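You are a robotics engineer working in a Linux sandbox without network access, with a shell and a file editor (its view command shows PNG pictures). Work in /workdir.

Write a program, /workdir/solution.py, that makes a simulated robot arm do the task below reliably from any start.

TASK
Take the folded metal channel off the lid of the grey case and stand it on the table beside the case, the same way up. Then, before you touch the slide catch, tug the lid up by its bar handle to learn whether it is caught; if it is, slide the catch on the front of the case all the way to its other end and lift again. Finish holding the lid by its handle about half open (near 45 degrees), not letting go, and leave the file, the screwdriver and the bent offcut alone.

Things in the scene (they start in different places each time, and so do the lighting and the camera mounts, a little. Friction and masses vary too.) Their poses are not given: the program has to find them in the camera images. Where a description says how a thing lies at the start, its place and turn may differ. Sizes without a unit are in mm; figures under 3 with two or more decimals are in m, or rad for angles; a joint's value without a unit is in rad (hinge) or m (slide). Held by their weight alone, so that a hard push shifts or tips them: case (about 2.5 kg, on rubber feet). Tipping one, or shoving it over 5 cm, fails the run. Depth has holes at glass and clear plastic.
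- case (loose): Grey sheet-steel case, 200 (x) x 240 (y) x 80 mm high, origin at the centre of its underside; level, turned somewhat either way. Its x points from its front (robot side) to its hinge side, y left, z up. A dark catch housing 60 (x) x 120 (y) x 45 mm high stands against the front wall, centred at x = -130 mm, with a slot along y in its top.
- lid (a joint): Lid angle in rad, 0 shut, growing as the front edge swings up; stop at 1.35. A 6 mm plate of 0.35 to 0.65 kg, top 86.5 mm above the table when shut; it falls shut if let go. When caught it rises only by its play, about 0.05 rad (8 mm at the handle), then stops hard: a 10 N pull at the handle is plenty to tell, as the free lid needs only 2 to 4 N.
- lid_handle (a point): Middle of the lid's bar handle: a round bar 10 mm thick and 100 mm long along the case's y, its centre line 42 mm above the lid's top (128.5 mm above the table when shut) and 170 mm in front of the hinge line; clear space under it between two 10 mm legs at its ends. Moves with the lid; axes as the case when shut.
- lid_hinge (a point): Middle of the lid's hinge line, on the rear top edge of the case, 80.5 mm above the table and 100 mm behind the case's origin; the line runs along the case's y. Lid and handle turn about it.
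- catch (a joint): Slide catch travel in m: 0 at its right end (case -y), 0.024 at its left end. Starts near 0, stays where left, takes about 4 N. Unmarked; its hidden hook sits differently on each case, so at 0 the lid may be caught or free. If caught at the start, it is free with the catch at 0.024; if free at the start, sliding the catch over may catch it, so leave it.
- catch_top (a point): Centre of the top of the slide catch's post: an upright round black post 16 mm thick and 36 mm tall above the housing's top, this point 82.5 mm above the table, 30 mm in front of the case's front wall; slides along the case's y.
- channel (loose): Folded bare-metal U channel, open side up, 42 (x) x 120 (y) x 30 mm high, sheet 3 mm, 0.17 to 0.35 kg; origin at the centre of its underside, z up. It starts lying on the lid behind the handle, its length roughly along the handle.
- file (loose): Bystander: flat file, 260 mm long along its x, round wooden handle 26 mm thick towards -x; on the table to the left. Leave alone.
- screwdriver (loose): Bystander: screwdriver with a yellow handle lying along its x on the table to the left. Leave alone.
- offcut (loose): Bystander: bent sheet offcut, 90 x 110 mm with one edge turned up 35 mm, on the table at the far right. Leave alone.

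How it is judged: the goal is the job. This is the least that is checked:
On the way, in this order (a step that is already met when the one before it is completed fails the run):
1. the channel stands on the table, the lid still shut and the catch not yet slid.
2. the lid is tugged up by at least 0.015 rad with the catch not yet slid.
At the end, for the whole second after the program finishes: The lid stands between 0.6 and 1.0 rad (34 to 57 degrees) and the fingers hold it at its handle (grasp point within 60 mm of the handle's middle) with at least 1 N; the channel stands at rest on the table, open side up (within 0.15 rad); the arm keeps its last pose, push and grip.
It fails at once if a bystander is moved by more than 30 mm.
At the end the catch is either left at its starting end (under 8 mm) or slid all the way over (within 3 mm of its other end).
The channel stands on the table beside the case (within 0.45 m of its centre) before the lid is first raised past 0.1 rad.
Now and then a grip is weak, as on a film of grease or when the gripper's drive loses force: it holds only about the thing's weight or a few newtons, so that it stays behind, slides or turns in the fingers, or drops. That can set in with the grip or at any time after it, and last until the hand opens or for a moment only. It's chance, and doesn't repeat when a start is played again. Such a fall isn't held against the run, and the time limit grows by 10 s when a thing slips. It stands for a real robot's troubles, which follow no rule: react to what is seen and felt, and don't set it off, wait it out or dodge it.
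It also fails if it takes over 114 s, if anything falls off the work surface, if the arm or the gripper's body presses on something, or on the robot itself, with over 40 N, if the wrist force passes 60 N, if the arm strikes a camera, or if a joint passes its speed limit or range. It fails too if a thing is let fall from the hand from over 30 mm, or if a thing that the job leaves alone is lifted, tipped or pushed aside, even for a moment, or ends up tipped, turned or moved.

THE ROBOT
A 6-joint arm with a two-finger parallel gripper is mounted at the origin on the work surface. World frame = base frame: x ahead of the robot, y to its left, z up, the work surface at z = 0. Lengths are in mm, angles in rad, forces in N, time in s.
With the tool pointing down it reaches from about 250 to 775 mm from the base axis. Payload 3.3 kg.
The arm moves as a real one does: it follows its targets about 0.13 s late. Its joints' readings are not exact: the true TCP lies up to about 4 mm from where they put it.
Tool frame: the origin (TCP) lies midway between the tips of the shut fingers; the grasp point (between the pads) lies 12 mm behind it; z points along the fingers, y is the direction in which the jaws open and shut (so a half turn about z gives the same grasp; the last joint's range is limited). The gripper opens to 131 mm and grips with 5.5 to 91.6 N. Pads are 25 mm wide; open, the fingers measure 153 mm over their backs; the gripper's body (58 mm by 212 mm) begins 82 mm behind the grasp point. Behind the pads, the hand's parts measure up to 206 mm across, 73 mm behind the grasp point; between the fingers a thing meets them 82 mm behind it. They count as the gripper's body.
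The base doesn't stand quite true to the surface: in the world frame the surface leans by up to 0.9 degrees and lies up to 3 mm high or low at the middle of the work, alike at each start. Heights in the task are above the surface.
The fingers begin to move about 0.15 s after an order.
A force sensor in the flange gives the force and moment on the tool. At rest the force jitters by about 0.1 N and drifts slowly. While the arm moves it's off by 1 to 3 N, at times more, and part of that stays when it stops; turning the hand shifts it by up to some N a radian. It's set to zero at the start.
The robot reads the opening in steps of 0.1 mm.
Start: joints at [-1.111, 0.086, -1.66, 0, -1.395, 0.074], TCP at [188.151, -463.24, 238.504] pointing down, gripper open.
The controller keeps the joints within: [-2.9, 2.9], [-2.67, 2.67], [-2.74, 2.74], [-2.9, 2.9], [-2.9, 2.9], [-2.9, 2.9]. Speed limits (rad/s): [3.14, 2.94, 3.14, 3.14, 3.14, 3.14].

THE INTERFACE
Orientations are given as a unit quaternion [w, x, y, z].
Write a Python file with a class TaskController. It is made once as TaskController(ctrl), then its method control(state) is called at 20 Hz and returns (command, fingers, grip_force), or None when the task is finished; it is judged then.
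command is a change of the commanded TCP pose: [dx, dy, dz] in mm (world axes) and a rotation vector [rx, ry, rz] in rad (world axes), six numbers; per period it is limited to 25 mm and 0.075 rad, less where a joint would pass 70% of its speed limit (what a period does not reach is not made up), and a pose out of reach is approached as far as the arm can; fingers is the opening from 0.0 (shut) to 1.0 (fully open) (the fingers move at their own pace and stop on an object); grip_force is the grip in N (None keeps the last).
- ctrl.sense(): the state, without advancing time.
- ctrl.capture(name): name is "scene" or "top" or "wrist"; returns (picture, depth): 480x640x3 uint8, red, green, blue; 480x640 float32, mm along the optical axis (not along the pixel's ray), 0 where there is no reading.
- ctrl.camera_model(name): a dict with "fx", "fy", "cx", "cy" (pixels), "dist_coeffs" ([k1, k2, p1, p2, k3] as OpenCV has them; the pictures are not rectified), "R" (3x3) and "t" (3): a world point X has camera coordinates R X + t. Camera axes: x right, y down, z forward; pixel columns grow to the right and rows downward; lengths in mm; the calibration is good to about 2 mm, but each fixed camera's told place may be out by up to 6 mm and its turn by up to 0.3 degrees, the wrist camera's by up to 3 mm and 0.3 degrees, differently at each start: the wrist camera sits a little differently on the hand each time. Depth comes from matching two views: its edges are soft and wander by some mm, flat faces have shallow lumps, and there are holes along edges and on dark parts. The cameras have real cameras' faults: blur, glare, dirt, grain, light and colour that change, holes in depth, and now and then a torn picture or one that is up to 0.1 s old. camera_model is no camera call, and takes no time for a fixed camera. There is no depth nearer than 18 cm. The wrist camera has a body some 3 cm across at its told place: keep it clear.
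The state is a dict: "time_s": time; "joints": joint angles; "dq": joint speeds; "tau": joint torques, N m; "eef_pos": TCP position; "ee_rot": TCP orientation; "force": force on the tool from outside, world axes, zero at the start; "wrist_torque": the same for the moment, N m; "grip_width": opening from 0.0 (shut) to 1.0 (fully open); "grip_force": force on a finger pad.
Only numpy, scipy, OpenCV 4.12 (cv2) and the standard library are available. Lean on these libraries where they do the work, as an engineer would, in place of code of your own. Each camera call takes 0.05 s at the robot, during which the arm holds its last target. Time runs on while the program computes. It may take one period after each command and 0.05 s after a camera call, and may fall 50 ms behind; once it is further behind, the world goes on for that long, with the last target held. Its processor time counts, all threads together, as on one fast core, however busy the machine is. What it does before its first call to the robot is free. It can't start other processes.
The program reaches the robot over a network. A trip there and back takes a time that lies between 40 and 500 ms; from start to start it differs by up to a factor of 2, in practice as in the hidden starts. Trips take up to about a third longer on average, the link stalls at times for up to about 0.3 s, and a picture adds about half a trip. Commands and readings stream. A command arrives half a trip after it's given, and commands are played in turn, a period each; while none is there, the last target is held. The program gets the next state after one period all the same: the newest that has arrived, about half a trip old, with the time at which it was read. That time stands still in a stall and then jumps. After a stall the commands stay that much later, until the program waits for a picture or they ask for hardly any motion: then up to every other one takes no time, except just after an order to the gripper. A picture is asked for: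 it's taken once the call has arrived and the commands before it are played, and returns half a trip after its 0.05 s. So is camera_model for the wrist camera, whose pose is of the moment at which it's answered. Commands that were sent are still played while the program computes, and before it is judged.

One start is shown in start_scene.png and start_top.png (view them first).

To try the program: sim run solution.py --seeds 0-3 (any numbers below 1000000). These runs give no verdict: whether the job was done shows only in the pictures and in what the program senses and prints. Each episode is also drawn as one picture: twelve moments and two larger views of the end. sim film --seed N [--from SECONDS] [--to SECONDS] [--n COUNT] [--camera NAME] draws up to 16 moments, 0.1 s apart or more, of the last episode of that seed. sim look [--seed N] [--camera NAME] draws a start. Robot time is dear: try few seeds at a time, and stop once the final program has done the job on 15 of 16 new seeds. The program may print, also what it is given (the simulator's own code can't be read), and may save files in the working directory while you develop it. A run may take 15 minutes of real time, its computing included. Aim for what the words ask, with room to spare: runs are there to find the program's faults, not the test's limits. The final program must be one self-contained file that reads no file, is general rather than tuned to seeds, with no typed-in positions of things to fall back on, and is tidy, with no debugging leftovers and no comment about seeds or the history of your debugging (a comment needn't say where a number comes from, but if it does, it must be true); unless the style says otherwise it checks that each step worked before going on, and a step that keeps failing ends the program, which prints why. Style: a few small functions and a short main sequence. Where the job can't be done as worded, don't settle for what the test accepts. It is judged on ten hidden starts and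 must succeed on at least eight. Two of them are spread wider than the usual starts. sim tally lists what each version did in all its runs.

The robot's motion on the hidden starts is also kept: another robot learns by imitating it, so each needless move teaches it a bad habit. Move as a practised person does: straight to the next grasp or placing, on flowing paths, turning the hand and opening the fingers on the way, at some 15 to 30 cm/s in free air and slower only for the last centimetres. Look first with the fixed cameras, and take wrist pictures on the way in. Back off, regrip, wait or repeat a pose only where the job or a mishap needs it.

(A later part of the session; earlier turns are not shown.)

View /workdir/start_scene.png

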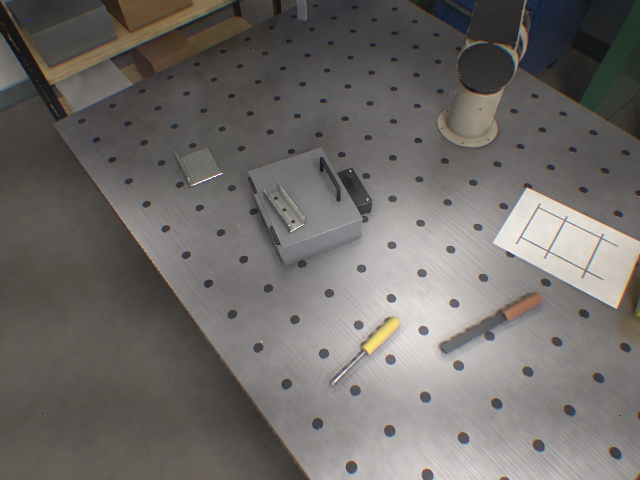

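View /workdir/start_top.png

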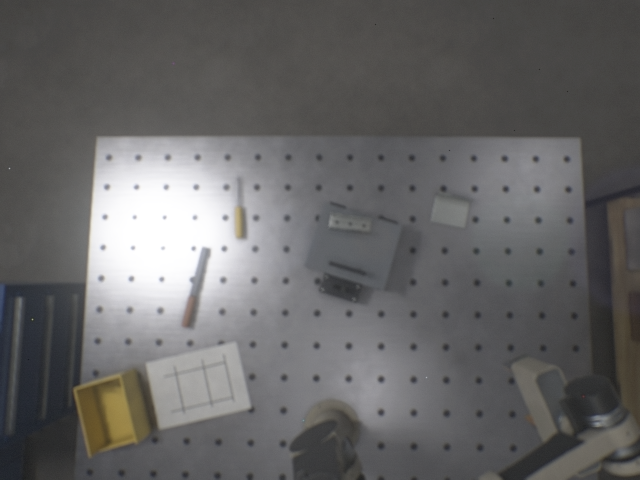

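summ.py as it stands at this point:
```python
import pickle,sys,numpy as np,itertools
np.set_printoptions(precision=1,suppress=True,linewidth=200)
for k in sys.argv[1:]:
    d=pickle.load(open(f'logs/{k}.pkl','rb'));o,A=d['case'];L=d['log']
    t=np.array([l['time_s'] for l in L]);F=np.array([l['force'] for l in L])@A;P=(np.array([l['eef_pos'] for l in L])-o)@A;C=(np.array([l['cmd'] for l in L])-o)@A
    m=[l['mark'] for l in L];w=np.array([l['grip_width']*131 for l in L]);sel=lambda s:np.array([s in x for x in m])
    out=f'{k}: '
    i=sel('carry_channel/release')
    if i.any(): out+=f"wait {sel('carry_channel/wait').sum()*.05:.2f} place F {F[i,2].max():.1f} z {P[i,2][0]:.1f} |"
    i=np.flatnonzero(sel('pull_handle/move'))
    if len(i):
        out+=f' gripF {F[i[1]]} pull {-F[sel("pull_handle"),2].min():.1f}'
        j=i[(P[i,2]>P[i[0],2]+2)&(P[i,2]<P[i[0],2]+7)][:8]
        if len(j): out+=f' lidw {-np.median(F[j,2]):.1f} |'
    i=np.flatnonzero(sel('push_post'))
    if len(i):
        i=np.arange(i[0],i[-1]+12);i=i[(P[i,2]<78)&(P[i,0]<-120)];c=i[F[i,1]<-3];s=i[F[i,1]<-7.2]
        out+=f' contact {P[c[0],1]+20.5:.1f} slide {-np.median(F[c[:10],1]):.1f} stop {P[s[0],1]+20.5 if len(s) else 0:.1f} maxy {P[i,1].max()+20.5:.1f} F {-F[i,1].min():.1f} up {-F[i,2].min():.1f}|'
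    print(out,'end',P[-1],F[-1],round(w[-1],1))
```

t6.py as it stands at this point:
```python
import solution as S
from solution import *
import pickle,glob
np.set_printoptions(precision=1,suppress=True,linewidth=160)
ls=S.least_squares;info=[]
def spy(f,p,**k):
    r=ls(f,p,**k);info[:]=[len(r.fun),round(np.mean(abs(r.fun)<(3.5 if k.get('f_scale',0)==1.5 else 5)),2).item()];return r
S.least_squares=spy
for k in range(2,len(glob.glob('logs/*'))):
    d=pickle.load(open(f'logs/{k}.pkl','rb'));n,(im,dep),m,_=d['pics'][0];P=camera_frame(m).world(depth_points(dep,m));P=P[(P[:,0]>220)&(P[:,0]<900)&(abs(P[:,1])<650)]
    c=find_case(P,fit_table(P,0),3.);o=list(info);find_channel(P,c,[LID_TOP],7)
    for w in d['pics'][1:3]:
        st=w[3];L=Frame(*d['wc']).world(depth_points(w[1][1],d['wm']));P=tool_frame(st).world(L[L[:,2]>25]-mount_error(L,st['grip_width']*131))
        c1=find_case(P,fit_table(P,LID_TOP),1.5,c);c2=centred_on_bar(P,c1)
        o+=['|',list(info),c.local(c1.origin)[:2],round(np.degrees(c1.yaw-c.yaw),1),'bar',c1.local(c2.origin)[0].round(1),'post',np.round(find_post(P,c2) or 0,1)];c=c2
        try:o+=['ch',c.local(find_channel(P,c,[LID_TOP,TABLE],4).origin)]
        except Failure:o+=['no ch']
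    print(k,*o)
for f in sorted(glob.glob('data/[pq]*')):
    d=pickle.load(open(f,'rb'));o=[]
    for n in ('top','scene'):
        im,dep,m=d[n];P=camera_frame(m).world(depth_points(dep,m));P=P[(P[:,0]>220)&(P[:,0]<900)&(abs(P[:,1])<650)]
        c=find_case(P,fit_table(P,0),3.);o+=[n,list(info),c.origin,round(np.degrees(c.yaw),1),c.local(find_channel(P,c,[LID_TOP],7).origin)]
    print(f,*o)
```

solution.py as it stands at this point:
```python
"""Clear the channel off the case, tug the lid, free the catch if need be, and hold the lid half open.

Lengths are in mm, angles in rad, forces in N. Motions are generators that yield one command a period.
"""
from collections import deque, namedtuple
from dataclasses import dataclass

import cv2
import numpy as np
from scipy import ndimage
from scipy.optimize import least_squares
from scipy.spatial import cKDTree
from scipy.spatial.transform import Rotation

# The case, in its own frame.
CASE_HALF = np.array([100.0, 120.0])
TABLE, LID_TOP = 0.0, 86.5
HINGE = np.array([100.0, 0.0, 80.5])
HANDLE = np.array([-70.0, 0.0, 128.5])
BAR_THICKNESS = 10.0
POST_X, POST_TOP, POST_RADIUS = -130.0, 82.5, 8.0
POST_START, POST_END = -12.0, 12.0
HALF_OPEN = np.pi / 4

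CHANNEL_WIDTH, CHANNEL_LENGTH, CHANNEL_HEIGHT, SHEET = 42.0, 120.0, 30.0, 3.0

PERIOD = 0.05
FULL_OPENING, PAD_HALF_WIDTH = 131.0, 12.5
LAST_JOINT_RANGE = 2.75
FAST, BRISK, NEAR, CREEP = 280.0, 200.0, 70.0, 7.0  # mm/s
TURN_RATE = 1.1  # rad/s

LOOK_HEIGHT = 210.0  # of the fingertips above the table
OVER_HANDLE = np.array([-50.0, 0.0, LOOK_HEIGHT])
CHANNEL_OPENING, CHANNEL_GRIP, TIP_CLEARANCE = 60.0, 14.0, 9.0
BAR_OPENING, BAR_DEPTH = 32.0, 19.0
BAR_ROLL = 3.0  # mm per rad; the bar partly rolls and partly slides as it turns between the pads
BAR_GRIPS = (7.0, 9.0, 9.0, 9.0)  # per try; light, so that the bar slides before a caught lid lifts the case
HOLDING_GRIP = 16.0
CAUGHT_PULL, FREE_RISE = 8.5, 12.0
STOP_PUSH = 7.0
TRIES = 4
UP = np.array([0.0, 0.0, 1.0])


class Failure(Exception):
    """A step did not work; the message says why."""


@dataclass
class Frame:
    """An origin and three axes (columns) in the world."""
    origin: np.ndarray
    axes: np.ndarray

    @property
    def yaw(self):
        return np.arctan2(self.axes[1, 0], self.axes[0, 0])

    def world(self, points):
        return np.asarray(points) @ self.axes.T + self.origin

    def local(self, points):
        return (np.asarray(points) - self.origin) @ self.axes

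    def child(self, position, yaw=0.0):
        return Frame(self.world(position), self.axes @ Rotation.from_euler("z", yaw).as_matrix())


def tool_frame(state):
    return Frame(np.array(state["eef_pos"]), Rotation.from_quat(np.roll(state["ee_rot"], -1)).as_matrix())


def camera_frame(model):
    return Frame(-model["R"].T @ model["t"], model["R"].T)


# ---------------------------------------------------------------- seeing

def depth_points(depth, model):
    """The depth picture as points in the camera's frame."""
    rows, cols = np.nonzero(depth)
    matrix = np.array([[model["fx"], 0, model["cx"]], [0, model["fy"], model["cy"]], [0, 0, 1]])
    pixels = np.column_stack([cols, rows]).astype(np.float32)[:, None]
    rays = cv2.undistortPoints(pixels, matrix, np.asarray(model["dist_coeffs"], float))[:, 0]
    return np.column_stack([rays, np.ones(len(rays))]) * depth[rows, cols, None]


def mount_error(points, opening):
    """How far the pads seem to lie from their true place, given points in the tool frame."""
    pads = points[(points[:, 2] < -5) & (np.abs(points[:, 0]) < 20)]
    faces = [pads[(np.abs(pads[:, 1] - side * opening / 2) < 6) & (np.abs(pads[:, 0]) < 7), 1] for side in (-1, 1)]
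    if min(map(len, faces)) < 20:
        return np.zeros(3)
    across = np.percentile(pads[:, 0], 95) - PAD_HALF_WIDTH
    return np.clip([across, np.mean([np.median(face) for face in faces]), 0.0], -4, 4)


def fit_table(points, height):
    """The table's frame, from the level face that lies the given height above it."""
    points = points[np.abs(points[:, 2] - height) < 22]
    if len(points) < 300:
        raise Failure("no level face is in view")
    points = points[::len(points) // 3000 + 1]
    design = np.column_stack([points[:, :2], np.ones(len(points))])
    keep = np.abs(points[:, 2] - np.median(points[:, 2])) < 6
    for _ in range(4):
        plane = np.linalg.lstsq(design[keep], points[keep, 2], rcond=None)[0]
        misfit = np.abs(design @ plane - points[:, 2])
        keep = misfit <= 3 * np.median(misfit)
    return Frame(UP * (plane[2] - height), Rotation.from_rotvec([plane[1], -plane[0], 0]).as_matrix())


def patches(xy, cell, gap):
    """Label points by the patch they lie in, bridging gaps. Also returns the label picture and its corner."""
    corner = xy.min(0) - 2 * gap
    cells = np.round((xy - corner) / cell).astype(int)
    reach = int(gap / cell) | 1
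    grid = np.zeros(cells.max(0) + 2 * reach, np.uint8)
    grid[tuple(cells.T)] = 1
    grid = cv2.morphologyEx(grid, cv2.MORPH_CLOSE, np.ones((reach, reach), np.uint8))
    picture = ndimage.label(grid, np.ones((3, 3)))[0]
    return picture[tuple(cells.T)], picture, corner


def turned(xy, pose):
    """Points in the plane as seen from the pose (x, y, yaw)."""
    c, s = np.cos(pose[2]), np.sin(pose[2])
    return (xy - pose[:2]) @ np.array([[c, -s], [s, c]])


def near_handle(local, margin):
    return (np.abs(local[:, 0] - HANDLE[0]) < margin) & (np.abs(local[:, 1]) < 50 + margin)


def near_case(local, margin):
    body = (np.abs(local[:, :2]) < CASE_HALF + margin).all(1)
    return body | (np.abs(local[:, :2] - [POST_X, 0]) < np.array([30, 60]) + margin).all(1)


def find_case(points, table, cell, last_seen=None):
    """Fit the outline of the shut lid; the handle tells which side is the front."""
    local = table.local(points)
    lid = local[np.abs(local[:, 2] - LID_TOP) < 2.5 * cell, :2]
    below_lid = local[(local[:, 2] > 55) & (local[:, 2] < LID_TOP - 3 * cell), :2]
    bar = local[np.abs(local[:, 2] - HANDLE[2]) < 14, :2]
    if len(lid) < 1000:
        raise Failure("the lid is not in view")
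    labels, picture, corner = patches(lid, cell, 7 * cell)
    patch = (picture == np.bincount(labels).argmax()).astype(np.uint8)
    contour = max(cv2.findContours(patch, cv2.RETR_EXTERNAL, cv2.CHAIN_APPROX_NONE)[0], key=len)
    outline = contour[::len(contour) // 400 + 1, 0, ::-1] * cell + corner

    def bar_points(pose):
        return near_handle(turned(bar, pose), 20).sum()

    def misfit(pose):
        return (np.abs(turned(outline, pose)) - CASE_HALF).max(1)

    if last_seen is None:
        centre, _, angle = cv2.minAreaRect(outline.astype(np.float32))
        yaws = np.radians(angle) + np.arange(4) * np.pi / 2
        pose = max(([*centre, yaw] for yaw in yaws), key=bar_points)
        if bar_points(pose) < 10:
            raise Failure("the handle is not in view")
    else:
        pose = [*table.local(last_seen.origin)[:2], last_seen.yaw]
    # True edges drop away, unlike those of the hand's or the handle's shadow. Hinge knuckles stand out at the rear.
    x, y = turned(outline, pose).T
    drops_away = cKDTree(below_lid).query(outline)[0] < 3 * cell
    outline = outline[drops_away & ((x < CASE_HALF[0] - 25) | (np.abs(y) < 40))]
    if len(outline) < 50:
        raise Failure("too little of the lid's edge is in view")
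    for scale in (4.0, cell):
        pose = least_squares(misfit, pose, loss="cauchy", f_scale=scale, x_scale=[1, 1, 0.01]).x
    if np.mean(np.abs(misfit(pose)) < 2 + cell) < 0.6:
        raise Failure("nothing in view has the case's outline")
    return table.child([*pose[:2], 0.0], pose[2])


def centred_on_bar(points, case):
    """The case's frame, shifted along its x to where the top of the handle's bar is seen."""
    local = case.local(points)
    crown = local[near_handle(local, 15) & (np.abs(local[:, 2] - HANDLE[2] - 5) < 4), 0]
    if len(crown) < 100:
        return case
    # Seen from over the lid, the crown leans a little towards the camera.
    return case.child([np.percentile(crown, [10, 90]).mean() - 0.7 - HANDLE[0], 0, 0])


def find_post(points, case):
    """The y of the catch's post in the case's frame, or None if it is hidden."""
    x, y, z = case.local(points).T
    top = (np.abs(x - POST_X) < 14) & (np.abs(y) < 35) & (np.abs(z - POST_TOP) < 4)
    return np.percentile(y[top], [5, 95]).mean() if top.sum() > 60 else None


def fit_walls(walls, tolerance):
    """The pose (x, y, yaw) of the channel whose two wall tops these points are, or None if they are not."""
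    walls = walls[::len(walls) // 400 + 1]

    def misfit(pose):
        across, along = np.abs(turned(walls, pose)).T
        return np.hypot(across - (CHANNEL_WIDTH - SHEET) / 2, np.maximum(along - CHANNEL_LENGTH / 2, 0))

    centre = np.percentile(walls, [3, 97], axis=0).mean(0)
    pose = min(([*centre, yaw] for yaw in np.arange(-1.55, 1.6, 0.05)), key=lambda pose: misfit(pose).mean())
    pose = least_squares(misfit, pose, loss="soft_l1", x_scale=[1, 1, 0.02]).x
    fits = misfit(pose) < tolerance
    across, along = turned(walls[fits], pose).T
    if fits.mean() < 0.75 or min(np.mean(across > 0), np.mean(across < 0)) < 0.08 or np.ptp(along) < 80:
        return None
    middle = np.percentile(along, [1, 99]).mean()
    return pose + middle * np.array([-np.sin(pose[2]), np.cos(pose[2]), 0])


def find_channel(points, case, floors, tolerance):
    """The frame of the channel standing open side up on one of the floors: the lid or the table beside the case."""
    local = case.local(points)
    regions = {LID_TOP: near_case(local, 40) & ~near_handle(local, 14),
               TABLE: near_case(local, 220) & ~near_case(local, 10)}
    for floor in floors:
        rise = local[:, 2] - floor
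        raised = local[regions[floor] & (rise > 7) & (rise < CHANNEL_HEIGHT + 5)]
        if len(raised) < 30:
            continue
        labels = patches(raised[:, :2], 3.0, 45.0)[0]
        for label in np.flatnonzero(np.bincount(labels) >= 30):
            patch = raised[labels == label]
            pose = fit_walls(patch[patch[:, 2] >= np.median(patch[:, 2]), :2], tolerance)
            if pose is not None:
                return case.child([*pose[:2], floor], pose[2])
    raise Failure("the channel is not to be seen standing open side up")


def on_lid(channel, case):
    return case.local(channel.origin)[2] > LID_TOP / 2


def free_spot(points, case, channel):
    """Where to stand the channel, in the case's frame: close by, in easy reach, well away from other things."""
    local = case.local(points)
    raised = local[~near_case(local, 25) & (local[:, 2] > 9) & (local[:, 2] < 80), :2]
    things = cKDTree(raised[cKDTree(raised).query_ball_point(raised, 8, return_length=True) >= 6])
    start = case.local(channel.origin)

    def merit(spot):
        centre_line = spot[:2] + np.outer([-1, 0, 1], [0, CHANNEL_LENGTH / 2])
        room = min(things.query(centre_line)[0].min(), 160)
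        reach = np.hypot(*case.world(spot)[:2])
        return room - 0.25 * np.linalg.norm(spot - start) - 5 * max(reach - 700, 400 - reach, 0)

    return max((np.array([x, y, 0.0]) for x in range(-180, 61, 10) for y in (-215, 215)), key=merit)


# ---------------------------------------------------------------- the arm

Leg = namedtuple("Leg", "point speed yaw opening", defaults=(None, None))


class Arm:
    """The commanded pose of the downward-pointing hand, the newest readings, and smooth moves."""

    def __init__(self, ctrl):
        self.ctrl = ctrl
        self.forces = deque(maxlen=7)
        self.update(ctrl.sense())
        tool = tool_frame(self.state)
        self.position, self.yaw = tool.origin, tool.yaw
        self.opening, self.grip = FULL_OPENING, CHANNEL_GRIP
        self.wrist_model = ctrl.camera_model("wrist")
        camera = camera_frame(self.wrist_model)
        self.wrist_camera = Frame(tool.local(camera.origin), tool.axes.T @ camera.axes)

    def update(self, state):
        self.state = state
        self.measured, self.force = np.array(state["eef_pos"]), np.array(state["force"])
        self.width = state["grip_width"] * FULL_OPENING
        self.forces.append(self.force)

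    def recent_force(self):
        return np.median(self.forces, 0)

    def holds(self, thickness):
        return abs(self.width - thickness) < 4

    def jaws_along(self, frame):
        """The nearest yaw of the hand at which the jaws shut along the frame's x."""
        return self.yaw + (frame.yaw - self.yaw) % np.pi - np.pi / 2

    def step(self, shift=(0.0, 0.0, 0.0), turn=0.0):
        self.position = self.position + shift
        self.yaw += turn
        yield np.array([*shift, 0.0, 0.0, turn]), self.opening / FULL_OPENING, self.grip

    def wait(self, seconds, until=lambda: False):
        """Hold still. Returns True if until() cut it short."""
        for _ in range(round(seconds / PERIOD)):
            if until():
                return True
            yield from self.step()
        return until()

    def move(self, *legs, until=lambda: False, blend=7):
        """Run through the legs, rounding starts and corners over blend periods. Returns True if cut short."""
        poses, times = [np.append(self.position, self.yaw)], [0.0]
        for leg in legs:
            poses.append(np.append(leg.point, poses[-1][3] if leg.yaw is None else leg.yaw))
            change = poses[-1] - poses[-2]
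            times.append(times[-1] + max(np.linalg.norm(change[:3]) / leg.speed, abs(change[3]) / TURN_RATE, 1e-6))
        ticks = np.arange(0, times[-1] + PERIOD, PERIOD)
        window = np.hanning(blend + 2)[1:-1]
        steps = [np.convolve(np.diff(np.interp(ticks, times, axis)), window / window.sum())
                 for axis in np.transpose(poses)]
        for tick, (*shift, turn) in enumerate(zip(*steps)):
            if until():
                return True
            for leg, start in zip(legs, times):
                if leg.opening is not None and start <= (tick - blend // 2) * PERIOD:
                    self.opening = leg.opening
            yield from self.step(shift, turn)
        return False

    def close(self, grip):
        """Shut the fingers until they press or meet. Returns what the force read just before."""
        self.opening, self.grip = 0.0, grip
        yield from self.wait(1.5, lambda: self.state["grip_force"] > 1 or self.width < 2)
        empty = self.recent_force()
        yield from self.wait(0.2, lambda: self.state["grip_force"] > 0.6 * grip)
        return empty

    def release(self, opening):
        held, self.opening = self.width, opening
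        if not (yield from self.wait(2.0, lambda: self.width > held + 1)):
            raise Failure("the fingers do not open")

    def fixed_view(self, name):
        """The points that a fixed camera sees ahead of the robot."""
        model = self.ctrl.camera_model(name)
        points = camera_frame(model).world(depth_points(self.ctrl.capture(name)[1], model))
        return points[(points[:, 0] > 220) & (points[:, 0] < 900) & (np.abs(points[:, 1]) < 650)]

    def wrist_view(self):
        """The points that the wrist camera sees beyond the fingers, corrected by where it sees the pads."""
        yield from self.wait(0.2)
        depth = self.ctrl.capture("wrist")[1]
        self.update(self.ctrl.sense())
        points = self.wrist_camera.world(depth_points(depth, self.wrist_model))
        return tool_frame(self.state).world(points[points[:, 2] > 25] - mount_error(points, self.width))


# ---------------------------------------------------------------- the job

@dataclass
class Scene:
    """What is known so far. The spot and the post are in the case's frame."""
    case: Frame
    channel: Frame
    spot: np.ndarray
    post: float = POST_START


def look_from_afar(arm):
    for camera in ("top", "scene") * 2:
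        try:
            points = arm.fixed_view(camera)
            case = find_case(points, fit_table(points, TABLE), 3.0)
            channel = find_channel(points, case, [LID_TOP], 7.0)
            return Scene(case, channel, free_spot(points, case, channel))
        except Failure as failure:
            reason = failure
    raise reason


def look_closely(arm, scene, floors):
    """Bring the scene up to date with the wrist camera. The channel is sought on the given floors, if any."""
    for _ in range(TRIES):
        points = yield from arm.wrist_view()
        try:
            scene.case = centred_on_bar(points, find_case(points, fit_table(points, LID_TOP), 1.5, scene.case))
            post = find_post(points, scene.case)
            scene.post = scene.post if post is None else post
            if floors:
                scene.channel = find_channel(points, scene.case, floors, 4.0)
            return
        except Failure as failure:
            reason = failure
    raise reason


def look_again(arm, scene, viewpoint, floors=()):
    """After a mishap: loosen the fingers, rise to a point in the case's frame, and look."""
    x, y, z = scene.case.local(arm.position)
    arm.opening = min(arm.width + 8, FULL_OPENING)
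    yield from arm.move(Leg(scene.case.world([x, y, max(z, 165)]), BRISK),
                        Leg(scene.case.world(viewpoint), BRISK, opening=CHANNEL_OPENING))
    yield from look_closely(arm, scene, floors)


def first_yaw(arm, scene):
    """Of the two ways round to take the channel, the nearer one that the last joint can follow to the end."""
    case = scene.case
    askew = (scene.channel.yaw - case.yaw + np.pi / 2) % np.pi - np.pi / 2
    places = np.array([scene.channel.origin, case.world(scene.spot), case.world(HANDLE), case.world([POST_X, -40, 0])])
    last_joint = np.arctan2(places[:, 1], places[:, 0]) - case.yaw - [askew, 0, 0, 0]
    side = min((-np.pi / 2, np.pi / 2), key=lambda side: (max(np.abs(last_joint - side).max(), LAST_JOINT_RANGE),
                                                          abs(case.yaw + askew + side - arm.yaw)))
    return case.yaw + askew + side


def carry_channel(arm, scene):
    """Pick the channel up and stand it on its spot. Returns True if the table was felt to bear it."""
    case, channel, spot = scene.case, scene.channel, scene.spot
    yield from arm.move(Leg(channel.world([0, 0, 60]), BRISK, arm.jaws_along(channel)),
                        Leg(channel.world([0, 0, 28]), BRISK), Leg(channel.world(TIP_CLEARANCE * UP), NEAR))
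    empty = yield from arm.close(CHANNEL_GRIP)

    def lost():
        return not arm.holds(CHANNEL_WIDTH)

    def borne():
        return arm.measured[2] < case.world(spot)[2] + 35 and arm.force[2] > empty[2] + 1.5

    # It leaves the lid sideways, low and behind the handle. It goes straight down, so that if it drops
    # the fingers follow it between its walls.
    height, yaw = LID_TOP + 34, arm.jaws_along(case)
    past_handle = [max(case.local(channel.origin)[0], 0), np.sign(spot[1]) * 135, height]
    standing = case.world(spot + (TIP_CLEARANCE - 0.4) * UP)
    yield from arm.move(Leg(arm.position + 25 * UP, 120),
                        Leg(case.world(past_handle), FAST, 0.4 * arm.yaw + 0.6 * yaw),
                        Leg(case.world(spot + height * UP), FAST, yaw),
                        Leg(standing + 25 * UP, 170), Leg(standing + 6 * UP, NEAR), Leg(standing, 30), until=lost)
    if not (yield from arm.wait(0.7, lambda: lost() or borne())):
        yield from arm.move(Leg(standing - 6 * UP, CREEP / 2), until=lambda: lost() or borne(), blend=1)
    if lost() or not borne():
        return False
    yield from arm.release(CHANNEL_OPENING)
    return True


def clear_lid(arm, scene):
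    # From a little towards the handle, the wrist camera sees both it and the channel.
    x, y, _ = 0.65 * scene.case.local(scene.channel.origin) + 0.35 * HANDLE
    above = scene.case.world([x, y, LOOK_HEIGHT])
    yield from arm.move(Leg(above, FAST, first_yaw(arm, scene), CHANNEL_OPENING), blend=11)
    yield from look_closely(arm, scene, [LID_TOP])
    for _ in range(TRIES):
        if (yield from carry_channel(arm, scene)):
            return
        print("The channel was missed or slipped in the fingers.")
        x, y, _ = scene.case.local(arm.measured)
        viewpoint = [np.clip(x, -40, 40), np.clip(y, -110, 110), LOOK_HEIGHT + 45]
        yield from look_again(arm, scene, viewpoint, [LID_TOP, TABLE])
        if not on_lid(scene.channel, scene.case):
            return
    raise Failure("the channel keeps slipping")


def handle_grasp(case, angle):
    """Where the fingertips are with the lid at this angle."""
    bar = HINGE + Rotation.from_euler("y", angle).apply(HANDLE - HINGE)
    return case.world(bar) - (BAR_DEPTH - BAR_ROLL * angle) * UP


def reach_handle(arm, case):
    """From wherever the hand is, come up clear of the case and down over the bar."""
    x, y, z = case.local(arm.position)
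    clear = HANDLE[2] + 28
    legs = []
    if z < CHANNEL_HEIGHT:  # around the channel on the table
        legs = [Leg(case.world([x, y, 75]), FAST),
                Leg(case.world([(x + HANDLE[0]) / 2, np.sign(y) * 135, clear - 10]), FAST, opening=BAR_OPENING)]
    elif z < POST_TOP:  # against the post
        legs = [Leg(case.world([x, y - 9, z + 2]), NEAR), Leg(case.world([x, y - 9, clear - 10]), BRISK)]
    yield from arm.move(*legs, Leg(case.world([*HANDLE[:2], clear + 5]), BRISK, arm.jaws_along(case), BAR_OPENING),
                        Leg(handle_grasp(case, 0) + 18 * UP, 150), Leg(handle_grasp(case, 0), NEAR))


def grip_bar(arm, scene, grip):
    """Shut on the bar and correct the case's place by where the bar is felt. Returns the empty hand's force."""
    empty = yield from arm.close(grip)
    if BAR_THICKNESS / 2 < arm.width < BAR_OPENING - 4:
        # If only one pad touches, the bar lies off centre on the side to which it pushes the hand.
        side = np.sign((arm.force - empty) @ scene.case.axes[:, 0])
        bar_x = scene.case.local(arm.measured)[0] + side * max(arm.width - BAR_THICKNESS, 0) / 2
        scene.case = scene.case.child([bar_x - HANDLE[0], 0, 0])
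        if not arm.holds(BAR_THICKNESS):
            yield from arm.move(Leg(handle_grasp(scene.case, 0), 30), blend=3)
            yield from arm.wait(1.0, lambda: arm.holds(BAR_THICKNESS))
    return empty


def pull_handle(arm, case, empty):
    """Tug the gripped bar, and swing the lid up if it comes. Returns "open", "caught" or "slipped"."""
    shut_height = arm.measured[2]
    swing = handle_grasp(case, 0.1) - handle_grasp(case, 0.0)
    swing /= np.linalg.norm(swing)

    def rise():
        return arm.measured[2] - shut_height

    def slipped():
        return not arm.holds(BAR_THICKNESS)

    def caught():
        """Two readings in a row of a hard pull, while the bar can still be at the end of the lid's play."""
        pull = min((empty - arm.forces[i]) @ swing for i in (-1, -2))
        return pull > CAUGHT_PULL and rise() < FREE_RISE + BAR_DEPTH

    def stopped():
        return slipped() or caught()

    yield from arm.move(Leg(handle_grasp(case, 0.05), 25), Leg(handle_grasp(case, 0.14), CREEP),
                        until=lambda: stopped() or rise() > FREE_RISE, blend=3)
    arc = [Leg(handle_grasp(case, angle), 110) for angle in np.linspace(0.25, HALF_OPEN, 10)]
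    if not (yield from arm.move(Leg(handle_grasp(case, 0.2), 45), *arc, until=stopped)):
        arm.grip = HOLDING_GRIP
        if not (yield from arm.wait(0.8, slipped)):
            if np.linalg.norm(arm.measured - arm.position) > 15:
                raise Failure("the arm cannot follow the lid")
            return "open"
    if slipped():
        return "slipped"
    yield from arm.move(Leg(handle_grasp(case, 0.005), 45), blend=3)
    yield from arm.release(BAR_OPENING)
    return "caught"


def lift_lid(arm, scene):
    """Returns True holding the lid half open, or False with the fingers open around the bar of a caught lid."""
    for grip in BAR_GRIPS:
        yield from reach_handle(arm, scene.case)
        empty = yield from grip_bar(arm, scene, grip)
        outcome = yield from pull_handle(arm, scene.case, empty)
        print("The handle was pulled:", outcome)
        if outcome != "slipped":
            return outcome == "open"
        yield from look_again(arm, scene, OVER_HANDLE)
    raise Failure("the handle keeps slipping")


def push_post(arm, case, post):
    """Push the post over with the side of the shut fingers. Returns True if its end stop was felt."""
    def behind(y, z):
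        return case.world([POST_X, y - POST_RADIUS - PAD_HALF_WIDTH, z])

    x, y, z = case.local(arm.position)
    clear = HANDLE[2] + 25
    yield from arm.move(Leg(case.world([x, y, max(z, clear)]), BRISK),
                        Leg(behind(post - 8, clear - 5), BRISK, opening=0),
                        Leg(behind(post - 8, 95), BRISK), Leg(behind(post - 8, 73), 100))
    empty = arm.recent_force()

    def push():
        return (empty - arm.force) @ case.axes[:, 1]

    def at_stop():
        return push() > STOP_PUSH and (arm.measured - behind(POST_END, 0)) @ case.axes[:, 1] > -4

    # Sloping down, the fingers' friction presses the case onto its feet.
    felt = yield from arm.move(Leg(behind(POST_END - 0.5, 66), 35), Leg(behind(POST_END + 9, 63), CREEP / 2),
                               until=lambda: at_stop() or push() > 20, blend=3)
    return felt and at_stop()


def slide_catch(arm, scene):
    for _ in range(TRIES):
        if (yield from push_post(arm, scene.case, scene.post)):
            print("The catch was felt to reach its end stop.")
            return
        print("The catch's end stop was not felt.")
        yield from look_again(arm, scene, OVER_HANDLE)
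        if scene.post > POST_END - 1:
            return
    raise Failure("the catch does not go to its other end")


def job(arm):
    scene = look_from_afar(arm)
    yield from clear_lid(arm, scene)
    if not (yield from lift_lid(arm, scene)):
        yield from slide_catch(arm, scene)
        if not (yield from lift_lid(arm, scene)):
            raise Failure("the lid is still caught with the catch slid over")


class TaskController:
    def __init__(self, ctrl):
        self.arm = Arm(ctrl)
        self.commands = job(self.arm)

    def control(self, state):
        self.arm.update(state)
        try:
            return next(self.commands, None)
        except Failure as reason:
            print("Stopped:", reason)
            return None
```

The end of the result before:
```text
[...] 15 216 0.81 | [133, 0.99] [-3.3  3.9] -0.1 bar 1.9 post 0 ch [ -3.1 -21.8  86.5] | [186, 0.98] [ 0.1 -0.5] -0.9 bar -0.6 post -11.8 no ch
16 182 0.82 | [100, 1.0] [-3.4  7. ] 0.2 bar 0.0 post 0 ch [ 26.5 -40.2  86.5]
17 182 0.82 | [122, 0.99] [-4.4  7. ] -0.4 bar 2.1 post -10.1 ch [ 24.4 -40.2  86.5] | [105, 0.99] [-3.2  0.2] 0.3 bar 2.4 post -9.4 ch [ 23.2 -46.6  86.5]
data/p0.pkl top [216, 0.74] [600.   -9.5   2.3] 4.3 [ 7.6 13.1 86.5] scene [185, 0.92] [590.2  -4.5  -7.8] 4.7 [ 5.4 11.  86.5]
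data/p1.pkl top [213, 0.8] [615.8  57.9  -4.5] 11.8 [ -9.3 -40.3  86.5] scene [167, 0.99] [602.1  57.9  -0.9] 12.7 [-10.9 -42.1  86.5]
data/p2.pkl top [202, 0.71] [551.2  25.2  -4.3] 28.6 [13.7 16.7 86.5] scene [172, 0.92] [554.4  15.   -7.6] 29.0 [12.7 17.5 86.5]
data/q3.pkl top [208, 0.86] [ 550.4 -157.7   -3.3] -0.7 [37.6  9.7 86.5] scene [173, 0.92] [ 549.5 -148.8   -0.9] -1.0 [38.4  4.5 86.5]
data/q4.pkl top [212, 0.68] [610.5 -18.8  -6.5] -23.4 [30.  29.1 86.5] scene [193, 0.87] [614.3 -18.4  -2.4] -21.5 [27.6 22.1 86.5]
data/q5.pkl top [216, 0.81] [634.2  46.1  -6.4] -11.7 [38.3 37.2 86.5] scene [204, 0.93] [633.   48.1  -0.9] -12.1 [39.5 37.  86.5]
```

```bash
cd /workdir; python3 - <<'E'
s=open('solution.py').read()
def rep(a,b):
    global s
    assert s.count(a)==1,a
    s=s.replace(a,b)
a=s.index('def centred_on_bar');b=s.index('def find_post');s=s[:a]+s[b:]
rep('centred_on_bar(points, find_case(points, fit_table(points, LID_TOP), 1.5, scene.case))','find_case(points, fit_table(points, LID_TOP), 1.5, scene.case)')
rep('< 2 + cell) < 0.6','< 2.5 * cell) < 0.6')
open('solution.py','w').write(s)
E
sed -i 's/centred_on_bar(P,c1)/c1/' t6.py; python3 t6.py | cut -c1-150 | tail -12
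(cat solution.py hook.py; echo "MODE=lambda o: 'c-' if o[0]<580 else '--'"; cat inject.py) > dev.py; sim run dev.py --seeds 100; sim run dev.py --seeds 3; python3 summ.py 18 19
```

```text
12 200 0.82 | [161, 1.0] [ -2.6 -12.8] -0.2 bar 0.0 post -12.3 ch [16.3 18.2 86.5] | [72, 0.99] [-0.1 -1.7] 0.1 bar 0.0 post 0 no ch
13 215 0.7 | [200, 1.0] [-5.1 -3.4] -0.4 bar 0.0 post -11.0 ch [ 5.8 12.1 86.5] | [79, 1.0] [-1.1 -2.8] 0.2 bar 0.0 post 0 ch [ -10.8 -221.5    0. ]
14 215 0.87 | [150, 0.99] [-4.3 -3.9] -0.0 bar 0.0 post -12.2 ch [ -9.7 -40.1  86.5] | [84, 0.99] [-1.2 -0.1] 0.3 bar 0.0 post 0 ch [-11.6 -58.2  86.5
15 216 0.81 | [133, 0.99] [-3.3  3.9] -0.1 bar 0.0 post 0 ch [ -1.3 -21.6  86.5] | [185, 0.98] [ 2.  -0.5] -0.9 bar 0.0 post -11.8 no ch
16 182 0.82 | [100, 1.0] [-3.4  7. ] 0.2 bar 0.0 post 0 ch [ 26.5 -40.2  86.5]
17 182 0.82 | [122, 0.99] [-4.4  7. ] -0.4 bar 0.0 post -10.1 ch [ 26.9 -40.4  86.5] | [104, 0.99] [-1.1  0.2] 0.3 bar 0.0 post -9.4 ch [ 25.4 -46.4  
data/p0.pkl top [216, 0.74] [600.   -9.5   2.3] 4.3 [ 7.6 13.1 86.5] scene [185, 0.92] [590.2  -4.5  -7.8] 4.7 [ 5.4 11.  86.5]
data/p1.pkl top [213, 0.8] [615.8  57.9  -4.5] 11.8 [ -9.3 -40.3  86.5] scene [167, 0.99] [602.1  57.9  -0.9] 12.7 [-10.9 -42.1  86.5]
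data/p2.pkl top [202, 0.71] [551.2  25.2  -4.3] 28.6 [13.7 16.7 86.5] scene [172, 0.92] [554.4  15.   -7.6] 29.0 [12.7 17.5 86.5]
data/q3.pkl top [208, 0.86] [ 550.4 -157.7   -3.3] -0.7 [37.6  9.7 86.5] scene [173, 0.92] [ 549.5 -148.8   -0.9] -1.0 [38.4  4.5 86.5]
data/q4.pkl top [212, 0.68] [610.5 -18.8  -6.5] -23.4 [30.  29.1 86.5] scene [193, 0.87] [614.3 -18.4  -2.4] -21.5 [27.6 22.1 86.5]
data/q5.pkl top [216, 0.81] [634.2  46.1  -6.4] -11.7 [38.3 37.2 86.5] scene [204, 0.93] [633.   48.1  -0.9] -12.1 [39.5 37.  86.5]
seed 100: ran (22.32 s, 0.26 s of it while the program computed)
  peaks (forces smoothed over 0.04 s; joint_speed as a share of its limit): {'wrist_N': 10.02, 'joint_speed': 0.29}
  printed:
    t 3.8 case [606.85 -16.64  -0.33] -0.623 ch [ 26.3  -40.39  86.5 ] 1.45 post -9.8 spot [  30. -215.    0.]
    The channel was missed or slipped in the fingers.
    t 8.0 case [606.03 -15.91  -0.43] -0.617 ch [ 24.3  -44.92  86.5 ] 1.4 post -8.9 spot [  30. -215.    0.]
    The handle was pulled: open
    log 18
seed 100 drawn, picture: /workdir/pics/film_34_100.png
1 run
seed 3: stopped at 7.06 s: the force at the wrist passed 60 N (7.06 s, 0.16 s of it while the program computed)
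  peaks (forces smoothed over 0.04 s; joint_speed as a share of its limit): {'wrist_N': 60.35, 'joint_speed': 0.23}
  printed:
    t 3.2 case [ 547.85 -155.8     1.35] -0.014 ch [39.61 11.31 86.5 ] 0.18 post -8.5 spot [ 20. 215.   0.]
    drop channel 6.1333 19.899908014368528 214.9973713799864 85.52545778499173
    The channel was missed or slipped in the fingers.
seed 3 drawn, picture: /workdir/pics/film_35_3.png
1 run
18: wait 0.50 place F 6.0 z 9.7 | gripF [-3.2 -1.4  2.5] pull 6.0 lidw 5.7 | end [ 14.9   0.  220.5] [-8.8 -4.1  3. ] 9.5
Traceback (most recent call last):
  File "/workdir/summ.py", line 4, in <module>
    d=pickle.load(open(f'logs/{k}.pkl','rb'));o,A=d['case'];L=d['log']
                  ~~~~^^^^^^^^^^^^^^^^^^^^^^
FileNotFoundError: [Errno 2] No such file or directory: 'logs/19.pkl'
```

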